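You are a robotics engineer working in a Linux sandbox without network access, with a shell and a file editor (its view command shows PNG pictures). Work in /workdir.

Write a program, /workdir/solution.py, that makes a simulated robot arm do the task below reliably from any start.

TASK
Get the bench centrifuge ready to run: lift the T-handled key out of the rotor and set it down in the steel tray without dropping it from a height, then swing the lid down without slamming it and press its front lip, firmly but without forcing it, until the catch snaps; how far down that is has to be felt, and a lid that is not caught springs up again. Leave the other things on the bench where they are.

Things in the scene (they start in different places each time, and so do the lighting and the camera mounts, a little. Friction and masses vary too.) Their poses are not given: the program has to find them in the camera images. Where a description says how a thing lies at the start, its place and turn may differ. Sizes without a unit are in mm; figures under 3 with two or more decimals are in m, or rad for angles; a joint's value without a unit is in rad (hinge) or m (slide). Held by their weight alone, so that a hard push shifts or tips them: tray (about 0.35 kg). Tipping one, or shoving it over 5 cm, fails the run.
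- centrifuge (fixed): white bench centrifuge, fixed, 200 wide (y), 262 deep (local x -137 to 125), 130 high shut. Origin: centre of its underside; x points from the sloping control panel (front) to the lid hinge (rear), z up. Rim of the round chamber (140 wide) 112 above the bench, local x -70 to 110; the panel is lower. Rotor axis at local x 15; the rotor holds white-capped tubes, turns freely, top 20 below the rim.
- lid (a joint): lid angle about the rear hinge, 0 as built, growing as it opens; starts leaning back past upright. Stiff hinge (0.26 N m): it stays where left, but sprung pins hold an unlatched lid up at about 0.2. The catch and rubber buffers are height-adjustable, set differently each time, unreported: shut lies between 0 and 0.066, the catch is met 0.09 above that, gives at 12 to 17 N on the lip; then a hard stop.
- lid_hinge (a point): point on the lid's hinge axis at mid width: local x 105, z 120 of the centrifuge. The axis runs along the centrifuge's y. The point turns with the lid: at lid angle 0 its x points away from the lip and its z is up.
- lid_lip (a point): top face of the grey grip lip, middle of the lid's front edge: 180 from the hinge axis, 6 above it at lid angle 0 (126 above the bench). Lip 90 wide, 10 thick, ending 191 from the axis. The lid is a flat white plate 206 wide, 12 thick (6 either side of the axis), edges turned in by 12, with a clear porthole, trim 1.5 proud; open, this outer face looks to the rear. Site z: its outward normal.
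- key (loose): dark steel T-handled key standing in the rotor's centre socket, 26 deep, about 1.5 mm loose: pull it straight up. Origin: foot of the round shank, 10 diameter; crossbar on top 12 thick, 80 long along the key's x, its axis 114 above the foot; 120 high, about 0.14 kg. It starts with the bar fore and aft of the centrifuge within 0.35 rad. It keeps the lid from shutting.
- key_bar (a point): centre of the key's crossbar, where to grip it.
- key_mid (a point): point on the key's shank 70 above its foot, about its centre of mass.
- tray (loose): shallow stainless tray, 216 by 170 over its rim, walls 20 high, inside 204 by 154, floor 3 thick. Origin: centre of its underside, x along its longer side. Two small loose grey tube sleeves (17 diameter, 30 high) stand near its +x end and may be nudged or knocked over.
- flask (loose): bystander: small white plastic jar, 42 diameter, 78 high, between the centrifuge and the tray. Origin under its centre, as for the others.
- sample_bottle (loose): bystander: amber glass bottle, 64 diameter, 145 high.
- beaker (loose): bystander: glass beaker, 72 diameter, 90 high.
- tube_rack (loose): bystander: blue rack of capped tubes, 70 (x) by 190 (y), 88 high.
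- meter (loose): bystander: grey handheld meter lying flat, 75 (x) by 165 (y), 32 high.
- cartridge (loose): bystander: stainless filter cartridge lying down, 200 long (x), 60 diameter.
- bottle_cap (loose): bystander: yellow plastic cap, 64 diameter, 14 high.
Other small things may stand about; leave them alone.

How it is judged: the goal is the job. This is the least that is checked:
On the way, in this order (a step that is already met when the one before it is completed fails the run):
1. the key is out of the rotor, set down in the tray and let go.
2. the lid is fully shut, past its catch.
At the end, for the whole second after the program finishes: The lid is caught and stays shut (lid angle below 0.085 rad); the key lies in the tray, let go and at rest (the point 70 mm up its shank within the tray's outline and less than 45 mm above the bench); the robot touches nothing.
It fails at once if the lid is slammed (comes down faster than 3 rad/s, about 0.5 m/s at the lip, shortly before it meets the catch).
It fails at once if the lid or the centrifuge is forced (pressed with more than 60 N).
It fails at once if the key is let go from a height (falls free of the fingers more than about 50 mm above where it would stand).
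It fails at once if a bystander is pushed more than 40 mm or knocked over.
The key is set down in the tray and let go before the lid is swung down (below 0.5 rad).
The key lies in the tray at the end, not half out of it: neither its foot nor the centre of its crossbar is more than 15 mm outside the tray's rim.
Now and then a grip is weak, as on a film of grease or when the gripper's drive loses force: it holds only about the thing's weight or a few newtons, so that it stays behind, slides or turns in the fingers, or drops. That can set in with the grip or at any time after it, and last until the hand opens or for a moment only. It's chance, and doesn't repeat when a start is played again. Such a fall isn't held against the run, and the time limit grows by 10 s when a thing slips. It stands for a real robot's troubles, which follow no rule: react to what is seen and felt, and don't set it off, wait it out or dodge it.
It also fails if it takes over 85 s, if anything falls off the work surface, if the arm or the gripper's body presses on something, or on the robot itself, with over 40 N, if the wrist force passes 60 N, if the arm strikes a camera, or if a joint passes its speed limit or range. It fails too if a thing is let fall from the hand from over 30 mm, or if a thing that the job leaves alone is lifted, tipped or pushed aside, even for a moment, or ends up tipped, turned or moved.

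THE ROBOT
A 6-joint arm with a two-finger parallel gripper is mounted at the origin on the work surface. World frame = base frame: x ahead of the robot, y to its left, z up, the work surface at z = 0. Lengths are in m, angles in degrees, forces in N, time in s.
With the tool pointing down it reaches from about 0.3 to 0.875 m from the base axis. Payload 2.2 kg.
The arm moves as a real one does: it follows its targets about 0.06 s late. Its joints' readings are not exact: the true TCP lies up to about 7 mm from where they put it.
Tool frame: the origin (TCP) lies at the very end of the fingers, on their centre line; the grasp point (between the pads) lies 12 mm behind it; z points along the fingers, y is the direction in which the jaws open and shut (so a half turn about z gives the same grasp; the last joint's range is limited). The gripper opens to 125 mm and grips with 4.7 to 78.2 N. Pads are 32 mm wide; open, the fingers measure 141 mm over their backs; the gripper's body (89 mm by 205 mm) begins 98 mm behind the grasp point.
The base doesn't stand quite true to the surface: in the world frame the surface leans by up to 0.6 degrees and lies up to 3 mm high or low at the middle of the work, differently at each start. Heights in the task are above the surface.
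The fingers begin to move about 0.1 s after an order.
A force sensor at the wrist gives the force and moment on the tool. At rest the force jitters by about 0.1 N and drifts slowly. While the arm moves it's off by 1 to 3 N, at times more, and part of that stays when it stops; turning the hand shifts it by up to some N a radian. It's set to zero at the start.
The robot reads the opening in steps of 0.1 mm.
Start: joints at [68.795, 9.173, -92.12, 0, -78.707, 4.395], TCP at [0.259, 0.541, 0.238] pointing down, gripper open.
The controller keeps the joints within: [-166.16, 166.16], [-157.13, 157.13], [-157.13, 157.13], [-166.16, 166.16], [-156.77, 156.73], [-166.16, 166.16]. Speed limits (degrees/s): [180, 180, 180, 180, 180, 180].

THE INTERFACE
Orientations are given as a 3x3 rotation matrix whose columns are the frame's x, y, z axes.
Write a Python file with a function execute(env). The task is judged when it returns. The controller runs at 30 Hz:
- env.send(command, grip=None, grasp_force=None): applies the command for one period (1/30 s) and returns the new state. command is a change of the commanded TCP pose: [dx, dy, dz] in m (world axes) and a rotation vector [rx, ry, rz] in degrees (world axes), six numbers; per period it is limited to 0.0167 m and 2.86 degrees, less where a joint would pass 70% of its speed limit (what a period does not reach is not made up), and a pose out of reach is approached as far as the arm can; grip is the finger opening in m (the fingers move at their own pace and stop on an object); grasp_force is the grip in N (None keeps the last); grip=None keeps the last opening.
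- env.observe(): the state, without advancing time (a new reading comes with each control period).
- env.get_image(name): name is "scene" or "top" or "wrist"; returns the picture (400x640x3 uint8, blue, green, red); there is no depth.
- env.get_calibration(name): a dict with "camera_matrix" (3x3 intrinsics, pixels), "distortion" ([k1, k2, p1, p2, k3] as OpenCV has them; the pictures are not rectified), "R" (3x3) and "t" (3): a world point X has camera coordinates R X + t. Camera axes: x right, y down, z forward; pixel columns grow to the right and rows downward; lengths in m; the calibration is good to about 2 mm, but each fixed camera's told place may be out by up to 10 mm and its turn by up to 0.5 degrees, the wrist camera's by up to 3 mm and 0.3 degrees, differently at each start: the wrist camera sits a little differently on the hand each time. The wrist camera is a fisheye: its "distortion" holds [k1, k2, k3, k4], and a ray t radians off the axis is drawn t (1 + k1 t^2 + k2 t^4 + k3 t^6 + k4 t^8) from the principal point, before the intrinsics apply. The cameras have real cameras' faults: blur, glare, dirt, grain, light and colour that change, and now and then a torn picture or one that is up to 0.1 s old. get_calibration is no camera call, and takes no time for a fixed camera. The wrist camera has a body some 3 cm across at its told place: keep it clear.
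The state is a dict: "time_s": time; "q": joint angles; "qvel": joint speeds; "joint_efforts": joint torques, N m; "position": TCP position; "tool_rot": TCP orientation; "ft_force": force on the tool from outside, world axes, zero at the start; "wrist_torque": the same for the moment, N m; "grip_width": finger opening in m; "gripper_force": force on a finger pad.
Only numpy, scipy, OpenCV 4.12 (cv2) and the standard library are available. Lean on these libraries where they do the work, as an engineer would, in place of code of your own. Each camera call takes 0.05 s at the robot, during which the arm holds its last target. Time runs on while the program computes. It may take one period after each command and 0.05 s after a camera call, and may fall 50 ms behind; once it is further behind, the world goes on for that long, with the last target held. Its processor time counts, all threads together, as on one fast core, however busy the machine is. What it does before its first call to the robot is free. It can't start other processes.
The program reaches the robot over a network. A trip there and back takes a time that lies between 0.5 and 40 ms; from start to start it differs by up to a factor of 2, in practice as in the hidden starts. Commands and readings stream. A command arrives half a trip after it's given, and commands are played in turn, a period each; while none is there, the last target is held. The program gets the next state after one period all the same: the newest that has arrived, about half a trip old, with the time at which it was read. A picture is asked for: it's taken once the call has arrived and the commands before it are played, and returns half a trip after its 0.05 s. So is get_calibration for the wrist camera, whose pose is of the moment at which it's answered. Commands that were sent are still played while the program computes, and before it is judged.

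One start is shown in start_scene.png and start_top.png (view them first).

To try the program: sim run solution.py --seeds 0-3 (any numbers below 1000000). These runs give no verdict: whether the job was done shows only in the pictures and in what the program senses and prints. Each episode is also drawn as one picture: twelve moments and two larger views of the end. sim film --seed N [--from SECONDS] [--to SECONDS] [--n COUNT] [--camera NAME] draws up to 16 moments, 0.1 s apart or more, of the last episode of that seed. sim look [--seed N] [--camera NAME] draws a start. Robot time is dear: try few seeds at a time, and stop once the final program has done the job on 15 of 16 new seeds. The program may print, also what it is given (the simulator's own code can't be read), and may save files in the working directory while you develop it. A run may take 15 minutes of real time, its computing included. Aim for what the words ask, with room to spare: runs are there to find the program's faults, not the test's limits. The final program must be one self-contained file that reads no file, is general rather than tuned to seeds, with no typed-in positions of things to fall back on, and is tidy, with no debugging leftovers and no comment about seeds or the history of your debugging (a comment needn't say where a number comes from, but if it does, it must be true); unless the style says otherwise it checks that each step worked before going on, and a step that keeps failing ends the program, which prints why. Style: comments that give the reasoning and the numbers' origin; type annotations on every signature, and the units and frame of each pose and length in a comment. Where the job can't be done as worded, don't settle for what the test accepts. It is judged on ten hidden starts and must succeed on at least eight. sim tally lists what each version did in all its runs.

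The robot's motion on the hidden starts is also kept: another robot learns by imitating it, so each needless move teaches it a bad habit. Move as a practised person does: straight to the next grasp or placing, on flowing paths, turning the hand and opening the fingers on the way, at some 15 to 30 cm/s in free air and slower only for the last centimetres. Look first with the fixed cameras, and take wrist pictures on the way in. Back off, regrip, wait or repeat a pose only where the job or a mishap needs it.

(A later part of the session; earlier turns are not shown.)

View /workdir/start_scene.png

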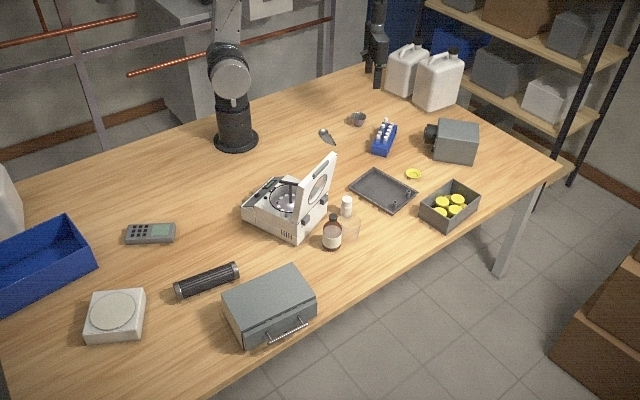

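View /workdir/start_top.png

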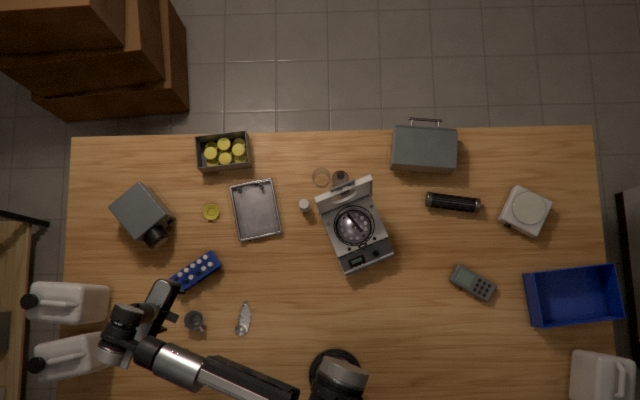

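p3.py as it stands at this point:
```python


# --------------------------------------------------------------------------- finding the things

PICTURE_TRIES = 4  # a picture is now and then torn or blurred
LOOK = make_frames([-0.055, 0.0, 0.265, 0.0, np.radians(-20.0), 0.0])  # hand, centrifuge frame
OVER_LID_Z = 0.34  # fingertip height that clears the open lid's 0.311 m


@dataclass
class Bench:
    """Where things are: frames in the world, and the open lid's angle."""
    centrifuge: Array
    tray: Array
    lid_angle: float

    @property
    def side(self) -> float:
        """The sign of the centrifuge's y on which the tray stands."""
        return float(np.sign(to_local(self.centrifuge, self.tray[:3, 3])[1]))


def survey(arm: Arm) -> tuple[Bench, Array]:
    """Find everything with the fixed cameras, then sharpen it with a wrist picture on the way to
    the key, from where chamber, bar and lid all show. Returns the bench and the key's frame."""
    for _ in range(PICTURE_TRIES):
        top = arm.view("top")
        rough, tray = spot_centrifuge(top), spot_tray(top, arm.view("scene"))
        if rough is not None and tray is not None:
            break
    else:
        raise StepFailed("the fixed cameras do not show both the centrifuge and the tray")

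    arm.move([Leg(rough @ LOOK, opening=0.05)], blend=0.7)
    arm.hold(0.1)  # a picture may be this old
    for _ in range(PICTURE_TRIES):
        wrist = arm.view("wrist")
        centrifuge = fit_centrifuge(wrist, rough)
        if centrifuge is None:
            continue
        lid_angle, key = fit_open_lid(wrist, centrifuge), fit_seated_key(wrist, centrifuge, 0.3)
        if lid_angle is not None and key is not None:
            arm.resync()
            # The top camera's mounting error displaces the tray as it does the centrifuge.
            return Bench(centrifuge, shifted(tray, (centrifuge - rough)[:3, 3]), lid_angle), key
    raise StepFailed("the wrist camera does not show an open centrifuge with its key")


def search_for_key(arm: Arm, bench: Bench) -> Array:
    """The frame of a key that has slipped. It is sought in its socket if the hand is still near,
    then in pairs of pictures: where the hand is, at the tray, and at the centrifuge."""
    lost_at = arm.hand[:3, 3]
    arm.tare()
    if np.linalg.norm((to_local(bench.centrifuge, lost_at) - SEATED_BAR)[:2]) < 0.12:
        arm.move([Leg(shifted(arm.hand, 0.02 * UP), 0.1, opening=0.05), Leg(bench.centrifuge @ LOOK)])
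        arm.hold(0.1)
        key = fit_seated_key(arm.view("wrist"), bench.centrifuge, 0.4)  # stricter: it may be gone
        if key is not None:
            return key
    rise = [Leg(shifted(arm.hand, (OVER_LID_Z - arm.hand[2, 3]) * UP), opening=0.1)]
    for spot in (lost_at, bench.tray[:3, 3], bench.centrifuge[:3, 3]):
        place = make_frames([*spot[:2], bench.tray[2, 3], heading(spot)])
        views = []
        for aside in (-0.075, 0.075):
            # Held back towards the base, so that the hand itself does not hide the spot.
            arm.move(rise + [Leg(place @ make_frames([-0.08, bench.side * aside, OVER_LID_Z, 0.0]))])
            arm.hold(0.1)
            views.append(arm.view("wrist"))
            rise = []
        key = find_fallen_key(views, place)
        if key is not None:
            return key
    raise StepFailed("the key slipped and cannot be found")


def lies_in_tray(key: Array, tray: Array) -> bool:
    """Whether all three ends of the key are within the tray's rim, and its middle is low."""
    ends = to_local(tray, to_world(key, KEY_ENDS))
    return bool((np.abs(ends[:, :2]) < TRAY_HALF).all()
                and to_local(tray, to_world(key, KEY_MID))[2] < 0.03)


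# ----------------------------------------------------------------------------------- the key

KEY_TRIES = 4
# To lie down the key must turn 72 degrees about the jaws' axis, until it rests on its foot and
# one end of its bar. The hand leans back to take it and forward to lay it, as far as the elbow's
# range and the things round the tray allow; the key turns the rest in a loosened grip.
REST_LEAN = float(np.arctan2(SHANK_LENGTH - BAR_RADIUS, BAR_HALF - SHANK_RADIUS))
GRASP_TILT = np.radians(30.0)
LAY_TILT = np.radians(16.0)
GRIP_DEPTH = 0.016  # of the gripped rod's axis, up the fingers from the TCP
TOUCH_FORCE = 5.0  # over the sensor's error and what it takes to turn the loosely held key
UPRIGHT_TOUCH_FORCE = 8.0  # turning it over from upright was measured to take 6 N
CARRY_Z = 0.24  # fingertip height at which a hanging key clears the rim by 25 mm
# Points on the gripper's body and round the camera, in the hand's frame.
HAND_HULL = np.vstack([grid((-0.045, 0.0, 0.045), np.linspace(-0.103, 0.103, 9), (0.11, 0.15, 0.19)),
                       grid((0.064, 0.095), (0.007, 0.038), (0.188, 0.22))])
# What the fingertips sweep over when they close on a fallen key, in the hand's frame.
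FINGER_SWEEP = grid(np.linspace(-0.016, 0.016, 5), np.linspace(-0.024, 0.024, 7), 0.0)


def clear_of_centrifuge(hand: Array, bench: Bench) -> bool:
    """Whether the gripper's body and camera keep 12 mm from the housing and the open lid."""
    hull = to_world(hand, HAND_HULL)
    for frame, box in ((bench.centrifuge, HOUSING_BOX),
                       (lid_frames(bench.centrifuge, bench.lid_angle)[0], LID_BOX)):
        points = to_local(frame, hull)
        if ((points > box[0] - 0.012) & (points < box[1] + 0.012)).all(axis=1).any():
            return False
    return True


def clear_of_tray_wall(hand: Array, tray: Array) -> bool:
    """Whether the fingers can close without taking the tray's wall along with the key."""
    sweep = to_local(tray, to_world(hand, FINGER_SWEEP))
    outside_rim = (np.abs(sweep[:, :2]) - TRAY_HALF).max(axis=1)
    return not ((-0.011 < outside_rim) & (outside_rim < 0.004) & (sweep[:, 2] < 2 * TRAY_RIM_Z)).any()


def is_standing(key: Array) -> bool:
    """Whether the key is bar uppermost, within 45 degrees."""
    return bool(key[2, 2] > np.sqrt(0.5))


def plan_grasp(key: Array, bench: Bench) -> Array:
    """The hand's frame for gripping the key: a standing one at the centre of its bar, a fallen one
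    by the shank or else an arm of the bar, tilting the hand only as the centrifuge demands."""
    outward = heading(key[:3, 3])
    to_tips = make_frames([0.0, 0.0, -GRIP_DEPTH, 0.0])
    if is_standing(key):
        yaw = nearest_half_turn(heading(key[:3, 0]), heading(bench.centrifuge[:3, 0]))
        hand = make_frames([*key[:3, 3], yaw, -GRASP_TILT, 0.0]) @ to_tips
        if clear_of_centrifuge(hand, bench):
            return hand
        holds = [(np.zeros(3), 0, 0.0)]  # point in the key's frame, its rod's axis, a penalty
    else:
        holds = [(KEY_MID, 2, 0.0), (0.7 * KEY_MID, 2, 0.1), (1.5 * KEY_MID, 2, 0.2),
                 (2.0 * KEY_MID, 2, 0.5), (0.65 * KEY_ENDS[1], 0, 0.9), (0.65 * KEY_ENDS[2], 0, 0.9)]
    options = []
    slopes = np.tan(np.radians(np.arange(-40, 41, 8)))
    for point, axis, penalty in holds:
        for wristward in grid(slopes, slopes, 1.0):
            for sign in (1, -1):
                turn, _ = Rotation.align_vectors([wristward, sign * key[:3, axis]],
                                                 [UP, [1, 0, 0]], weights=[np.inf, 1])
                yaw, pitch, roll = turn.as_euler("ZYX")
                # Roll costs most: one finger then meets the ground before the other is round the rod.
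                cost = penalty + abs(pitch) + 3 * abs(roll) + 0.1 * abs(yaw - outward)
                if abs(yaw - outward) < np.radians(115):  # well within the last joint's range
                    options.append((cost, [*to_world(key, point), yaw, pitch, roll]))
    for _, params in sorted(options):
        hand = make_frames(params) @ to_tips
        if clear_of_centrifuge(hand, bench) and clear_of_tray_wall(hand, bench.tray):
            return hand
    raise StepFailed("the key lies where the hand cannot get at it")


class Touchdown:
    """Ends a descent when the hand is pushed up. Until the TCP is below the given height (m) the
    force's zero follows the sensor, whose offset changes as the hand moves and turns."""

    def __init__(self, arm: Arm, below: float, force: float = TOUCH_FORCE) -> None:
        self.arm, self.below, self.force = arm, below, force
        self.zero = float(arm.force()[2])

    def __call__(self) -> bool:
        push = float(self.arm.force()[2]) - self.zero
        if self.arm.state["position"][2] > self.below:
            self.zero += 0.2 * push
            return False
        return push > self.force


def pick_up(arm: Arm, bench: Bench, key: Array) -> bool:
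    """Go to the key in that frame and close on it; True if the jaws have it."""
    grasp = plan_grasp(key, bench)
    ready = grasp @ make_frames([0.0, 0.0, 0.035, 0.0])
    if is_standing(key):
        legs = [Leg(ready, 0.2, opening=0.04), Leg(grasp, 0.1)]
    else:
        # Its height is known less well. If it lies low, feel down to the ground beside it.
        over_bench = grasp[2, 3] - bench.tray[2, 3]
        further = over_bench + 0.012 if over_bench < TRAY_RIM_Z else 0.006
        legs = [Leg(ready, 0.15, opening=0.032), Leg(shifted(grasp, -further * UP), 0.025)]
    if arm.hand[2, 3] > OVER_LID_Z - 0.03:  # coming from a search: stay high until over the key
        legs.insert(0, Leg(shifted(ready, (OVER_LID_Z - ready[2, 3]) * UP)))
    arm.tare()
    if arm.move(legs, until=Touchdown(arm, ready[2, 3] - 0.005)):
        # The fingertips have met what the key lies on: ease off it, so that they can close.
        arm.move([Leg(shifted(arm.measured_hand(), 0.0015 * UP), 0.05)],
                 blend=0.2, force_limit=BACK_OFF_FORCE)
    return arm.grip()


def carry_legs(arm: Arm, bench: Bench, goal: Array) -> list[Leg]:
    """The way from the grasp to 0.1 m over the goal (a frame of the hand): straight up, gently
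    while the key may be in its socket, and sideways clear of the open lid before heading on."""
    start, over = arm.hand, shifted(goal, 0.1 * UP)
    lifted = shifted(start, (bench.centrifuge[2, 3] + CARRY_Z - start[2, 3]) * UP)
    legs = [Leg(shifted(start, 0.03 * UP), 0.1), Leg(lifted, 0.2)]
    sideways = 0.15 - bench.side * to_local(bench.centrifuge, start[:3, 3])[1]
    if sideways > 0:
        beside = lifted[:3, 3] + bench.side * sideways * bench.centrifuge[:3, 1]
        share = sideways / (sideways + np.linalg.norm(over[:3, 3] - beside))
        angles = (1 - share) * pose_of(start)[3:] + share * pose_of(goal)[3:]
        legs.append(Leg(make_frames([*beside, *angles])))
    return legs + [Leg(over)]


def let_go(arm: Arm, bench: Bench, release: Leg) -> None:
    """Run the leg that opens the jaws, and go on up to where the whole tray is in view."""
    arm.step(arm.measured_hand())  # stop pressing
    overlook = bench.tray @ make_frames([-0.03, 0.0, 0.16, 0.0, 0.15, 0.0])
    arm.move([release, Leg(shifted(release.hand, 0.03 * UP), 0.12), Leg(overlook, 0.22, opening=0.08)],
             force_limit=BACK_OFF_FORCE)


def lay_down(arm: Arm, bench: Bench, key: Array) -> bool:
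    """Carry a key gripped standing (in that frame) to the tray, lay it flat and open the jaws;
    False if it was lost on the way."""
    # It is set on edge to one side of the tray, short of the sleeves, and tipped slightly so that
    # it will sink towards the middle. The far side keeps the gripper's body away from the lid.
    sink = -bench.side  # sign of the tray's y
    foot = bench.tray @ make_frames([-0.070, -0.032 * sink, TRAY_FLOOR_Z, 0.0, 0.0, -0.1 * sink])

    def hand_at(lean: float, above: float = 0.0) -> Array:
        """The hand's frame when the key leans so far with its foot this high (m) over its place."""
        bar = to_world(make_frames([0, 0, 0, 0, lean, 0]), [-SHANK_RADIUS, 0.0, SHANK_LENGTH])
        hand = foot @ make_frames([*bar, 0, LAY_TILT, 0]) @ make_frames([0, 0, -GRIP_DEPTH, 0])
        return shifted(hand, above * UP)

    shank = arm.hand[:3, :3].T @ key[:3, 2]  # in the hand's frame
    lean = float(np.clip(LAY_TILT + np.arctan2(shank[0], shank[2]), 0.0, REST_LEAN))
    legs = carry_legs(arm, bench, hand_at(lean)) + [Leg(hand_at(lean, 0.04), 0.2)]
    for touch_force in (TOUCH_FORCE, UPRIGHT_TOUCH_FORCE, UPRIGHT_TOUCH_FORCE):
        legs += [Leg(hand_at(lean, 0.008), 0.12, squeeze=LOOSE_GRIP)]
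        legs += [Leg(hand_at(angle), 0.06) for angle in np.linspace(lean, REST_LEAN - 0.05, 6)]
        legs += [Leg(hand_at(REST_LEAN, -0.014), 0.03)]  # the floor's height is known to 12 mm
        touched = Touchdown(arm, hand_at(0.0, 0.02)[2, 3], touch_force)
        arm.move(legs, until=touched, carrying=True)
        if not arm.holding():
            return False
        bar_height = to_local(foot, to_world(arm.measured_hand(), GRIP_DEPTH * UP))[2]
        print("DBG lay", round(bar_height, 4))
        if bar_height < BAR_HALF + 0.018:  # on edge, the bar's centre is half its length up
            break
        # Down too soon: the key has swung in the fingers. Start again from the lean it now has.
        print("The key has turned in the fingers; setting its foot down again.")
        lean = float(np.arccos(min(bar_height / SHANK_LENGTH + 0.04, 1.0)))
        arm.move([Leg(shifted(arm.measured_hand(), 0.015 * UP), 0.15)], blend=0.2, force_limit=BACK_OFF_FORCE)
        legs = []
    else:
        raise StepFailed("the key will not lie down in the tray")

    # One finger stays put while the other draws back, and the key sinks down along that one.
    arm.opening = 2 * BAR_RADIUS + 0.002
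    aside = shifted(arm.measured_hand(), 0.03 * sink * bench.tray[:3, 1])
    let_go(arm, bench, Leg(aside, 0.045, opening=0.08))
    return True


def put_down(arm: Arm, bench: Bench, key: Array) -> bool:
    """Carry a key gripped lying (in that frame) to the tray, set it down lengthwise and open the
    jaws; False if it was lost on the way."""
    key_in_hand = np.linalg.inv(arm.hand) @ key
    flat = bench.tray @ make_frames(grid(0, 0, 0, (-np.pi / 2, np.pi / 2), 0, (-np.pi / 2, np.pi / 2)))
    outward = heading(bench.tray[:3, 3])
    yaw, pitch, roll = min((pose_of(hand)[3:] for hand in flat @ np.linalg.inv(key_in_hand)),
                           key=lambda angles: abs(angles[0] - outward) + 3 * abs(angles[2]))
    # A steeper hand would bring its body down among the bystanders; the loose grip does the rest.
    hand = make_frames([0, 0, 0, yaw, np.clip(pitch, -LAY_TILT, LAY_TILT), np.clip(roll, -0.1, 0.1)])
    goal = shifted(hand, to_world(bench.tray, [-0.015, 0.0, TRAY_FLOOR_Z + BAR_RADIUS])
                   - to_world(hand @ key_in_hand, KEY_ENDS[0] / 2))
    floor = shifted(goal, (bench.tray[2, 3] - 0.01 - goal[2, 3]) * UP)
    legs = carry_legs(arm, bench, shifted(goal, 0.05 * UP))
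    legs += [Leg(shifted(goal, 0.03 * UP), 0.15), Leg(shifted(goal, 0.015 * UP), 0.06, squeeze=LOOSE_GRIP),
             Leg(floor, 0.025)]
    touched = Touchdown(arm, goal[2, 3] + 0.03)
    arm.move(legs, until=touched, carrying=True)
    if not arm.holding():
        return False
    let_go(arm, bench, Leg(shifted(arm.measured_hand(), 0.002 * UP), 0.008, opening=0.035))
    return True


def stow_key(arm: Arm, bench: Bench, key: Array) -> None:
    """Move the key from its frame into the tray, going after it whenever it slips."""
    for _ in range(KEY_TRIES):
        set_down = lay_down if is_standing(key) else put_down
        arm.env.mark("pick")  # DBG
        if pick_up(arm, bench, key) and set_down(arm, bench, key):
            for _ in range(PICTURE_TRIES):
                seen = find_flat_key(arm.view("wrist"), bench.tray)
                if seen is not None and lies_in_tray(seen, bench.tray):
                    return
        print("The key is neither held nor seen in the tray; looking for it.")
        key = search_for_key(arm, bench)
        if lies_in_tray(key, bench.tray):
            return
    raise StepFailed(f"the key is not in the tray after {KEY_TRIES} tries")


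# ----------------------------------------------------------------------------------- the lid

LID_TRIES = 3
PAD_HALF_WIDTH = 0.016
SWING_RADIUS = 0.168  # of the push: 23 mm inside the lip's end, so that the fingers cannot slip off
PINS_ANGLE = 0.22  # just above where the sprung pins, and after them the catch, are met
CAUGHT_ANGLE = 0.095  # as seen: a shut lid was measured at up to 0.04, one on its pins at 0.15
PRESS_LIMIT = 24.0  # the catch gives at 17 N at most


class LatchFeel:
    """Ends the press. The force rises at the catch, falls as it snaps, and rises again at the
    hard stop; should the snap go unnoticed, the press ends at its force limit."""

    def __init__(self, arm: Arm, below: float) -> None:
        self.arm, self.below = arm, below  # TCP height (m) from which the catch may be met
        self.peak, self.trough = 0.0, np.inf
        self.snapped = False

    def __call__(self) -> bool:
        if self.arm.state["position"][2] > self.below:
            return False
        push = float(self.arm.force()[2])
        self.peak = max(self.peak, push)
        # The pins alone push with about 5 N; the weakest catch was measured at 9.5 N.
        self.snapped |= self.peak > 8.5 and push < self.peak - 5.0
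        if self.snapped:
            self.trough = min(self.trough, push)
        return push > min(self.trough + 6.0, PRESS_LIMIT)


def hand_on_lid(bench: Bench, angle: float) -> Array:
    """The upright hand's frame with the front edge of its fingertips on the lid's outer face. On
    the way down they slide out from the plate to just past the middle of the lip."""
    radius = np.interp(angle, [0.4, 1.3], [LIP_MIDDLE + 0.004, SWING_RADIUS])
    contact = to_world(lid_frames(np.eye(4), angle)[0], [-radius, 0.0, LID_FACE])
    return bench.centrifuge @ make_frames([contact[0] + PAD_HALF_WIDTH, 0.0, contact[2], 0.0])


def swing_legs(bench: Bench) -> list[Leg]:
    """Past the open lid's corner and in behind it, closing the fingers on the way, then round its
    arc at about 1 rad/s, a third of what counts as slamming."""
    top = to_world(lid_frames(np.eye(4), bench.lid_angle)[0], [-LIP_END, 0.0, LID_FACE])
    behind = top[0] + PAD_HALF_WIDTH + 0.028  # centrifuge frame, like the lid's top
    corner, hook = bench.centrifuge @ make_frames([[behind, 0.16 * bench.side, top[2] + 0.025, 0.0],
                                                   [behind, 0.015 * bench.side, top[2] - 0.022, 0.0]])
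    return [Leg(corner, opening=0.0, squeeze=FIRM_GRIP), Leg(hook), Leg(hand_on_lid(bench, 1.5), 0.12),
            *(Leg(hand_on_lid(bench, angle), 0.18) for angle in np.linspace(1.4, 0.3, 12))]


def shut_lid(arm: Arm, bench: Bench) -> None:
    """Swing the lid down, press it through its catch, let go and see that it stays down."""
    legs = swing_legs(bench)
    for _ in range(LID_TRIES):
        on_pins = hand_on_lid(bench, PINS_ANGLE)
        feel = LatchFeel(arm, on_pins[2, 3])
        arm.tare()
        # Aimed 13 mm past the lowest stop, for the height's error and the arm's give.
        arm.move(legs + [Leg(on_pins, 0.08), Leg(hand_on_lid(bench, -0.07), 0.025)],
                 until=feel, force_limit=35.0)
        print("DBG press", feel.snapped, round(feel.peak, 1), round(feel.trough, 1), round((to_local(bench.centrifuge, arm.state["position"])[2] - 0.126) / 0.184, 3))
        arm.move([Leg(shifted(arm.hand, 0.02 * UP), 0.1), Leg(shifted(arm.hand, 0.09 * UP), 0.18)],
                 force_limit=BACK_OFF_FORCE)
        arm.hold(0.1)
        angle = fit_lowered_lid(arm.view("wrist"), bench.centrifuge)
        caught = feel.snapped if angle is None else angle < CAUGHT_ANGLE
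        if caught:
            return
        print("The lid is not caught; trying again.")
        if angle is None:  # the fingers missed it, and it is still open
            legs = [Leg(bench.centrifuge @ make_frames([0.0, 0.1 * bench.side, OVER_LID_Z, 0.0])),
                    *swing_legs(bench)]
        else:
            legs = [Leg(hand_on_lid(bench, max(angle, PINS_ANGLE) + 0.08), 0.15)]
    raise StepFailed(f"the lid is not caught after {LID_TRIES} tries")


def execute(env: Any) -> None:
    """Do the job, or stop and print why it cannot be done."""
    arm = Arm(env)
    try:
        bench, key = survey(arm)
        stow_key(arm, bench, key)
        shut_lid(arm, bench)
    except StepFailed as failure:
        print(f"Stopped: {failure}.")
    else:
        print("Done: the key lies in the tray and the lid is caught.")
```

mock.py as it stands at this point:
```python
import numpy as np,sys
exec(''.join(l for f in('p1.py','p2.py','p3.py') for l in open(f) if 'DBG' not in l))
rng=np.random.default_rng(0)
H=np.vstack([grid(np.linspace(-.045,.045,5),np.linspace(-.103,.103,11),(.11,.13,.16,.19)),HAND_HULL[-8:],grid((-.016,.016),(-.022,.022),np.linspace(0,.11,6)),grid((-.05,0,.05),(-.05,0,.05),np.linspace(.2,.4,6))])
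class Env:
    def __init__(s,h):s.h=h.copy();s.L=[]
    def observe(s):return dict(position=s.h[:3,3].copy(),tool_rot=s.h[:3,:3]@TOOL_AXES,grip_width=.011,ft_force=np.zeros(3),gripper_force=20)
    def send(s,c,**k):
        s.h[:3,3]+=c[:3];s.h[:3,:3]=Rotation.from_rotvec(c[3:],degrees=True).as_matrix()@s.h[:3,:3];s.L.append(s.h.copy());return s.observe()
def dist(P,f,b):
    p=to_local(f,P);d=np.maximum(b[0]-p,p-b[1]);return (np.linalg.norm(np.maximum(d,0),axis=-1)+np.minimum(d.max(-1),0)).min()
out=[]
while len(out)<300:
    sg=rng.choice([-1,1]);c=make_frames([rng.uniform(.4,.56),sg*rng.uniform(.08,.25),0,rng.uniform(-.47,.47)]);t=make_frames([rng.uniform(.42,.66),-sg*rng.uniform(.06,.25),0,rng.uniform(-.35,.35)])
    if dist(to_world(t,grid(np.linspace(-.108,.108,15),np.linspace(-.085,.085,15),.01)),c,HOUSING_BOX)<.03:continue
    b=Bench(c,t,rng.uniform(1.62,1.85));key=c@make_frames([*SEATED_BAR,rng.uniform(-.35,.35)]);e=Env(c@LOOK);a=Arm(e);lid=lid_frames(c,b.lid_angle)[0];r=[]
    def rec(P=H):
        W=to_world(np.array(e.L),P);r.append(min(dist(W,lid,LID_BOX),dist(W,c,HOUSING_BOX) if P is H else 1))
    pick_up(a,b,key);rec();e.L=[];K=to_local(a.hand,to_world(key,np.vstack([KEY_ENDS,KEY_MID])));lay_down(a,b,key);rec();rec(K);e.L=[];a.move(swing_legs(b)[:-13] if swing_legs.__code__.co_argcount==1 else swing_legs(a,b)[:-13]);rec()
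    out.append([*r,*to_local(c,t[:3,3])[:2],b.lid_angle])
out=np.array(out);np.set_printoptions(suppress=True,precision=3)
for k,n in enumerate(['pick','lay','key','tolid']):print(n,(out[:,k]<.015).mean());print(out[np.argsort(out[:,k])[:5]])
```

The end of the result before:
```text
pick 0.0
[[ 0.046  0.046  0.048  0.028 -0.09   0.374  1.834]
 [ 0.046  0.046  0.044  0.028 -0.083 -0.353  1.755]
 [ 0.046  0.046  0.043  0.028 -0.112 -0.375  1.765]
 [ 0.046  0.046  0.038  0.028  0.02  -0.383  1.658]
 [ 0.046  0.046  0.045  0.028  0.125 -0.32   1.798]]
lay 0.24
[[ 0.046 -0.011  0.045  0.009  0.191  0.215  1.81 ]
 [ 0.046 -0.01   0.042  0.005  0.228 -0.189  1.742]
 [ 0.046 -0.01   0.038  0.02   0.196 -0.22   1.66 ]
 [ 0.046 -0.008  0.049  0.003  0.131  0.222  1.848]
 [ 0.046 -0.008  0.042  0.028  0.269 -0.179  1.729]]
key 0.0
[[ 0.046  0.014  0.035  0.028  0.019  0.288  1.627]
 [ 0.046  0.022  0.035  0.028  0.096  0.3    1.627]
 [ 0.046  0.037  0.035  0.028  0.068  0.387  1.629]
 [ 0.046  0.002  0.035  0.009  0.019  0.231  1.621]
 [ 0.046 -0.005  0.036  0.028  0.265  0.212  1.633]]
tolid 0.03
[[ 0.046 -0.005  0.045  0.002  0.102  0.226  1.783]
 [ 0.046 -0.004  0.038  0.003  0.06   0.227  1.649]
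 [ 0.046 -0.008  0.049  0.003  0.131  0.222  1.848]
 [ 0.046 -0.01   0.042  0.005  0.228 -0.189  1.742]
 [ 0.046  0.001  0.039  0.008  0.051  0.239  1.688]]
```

```bash
cd /workdir; python3 - <<'E'
def rep(a,b):
    global s
    assert a in s,a
    s=s.replace(a,b)
s=open('p3.py').read()
a=s.index("def clear_of_centrifuge");b=s.index("def clear_of_tray_wall")
s=s[:a]+'''def clearance(hands: Array, bench: Bench) -> float:
    """The least distance of the gripper's body and camera from the housing and the open lid, over
    one or several frames of the hand."""
    hull = to_world(hands, HAND_HULL)
    gaps = []
    for frame, box in ((bench.centrifuge, HOUSING_BOX),
                       (lid_frames(bench.centrifuge, bench.lid_angle)[0], LID_BOX)):
        points = to_local(frame, hull)
        gaps.append(np.linalg.norm(points - np.clip(points, *box), axis=-1).min())
    return float(min(gaps))


'''+s[b:]
rep("clear_of_centrifuge(hand, bench)","clearance(hand, bench) > GRASP_CLEARANCE")
rep("# Points on the gripper's body","GRASP_CLEARANCE = 0.012  # from the centrifuge, with the hand at a grasp\nCARRY_CLEARANCE = 0.030  # and in passing, where blending cuts the corners\n# Points on the gripper's body")
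a=s.index("def carry_legs");b=s.index("def let_go")
s=s[:a]+'''def carry_legs(arm: Arm, bench: Bench, goal: Array) -> list[Leg]:
    """The way from the grasp to over the goal (a frame of the hand): straight up, gently while the
    key may be in its socket, sideways out from before the open lid, and on. The lowest and
    shortest route that clears the lid is taken, or else the one that clears it best."""
    start = arm.hand
    lifted = shifted(start, (bench.centrifuge[2, 3] + CARRY_Z - start[2, 3]) * UP)
    start_y = bench.side * to_local(bench.centrifuge, start[:3, 3])[1]
    routes = []
    for height, out in grid((0.10, 0.15), (0.15, 0.20, 0.25)):
        stops = [pose_of(lifted), pose_of(shifted(goal, height * UP))]
        if out > start_y:
            beside = lifted[:3, 3] + bench.side * (out - start_y) * bench.centrifuge[:3, 1]
            share = (out - start_y) / (out - start_y + np.linalg.norm(stops[1][:3] - beside))
            stops.insert(1, np.r_[beside, (1 - share) * stops[0][3:] + share * stops[1][3:]])
        gap = clearance(make_frames(np.linspace(stops[-2], stops[-1], 20)), bench)
        routes.append((min(gap, CARRY_CLEARANCE), stops[1:]))
    _, stops = max(routes, key=lambda route: route[0])
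    return [Leg(shifted(start, 0.03 * UP), 0.1), Leg(lifted, 0.2), *map(Leg, make_frames(stops))]


'''+s[b:]
rep("make_frames([-0.03, 0.0, 0.16, 0.0, 0.15, 0.0])","make_frames([0.0, 0.025 * bench.side, 0.17, 0.0, 0.2, 0.0])")
rep('''    foot = bench.tray @ make_frames([-0.070, -0.032 * sink,''','''    cramped = clearance(shifted(bench.tray, 0.03 * UP), bench) < 0.06
    off_centre = 0.044 if cramped else 0.034
    foot = bench.tray @ make_frames([-0.070, -off_centre * sink,''')
open('p3.py','w').write(s)
E
sed -i 's/HOUSING_BOX)<.03:continue/HOUSING_BOX)<.03 or np.linalg.norm(c[:3,3]-t[:3,3])<.28:continue/' mock.py; python3 mock.py; python3 - <<'E'
import sys;sys.path.insert(0,'/workdir')
exec(''.join(l for f in('p1.py',) for l in open('/workdir/'+f) if 'DBG' not in l))
import pickle
for s in (107,'14x',0,3,6):
    P=pickle.load(open(f'/workdir/d/r{s}.pkl','rb'))['pics'];V=[View(p[1],p[2]) for p in P[:2]];print(to_local(spot_centrifuge(V[0]),spot_tray(*V)[:3,3]))
E
```

```text
pick 0.0
[[ 0.046  0.046  0.044  0.028 -0.083 -0.353  1.755]
 [ 0.046  0.046  0.043  0.028 -0.112 -0.375  1.765]
 [ 0.046  0.046  0.038  0.028  0.02  -0.383  1.658]
 [ 0.046  0.036  0.043  0.028  0.057 -0.317  1.763]
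 [ 0.046  0.046  0.045  0.028  0.359  0.31   1.812]]
lay 0.0033333333333333335
[[ 0.046  0.012  0.038  0.028  0.139  0.249  1.652]
 [ 0.046  0.018  0.04   0.028  0.082  0.294  1.688]
 [ 0.046  0.022  0.042  0.028  0.308 -0.131  1.741]
 [ 0.046  0.024  0.046  0.028  0.283 -0.164  1.825]
 [ 0.046  0.024  0.038  0.028  0.196 -0.22   1.66 ]]
key 0.0
[[ 0.046  0.043  0.035  0.028  0.323  0.246  1.622]
 [ 0.046  0.038  0.035  0.028  0.012  0.355  1.623]
 [ 0.046  0.038  0.035  0.028  0.105 -0.4    1.628]
 [ 0.046  0.036  0.035  0.028  0.277 -0.383  1.622]
 [ 0.046  0.046  0.035  0.028  0.133 -0.323  1.63 ]]
tolid 0.0
[[ 0.046  0.038  0.045  0.028  0.183  0.313  1.813]
 [ 0.046  0.042  0.042  0.028 -0.012 -0.29   1.722]
 [ 0.046  0.035  0.038  0.028  0.222 -0.362  1.665]
 [ 0.046  0.035  0.039  0.028  0.156 -0.342  1.666]
 [ 0.046  0.046  0.047  0.028  0.046 -0.358  1.826]]
[ 0.19200962 -0.19874356  0.        ]
[0.13913621 0.27329128 0.        ]
[ 1.72949860e-01 -3.21618621e-01  2.77555756e-17]
[ 2.45849365e-01  2.71015970e-01 -1.38777878e-17]
[ 1.25000000e-01 -3.05000000e-01  2.77555756e-17]
```

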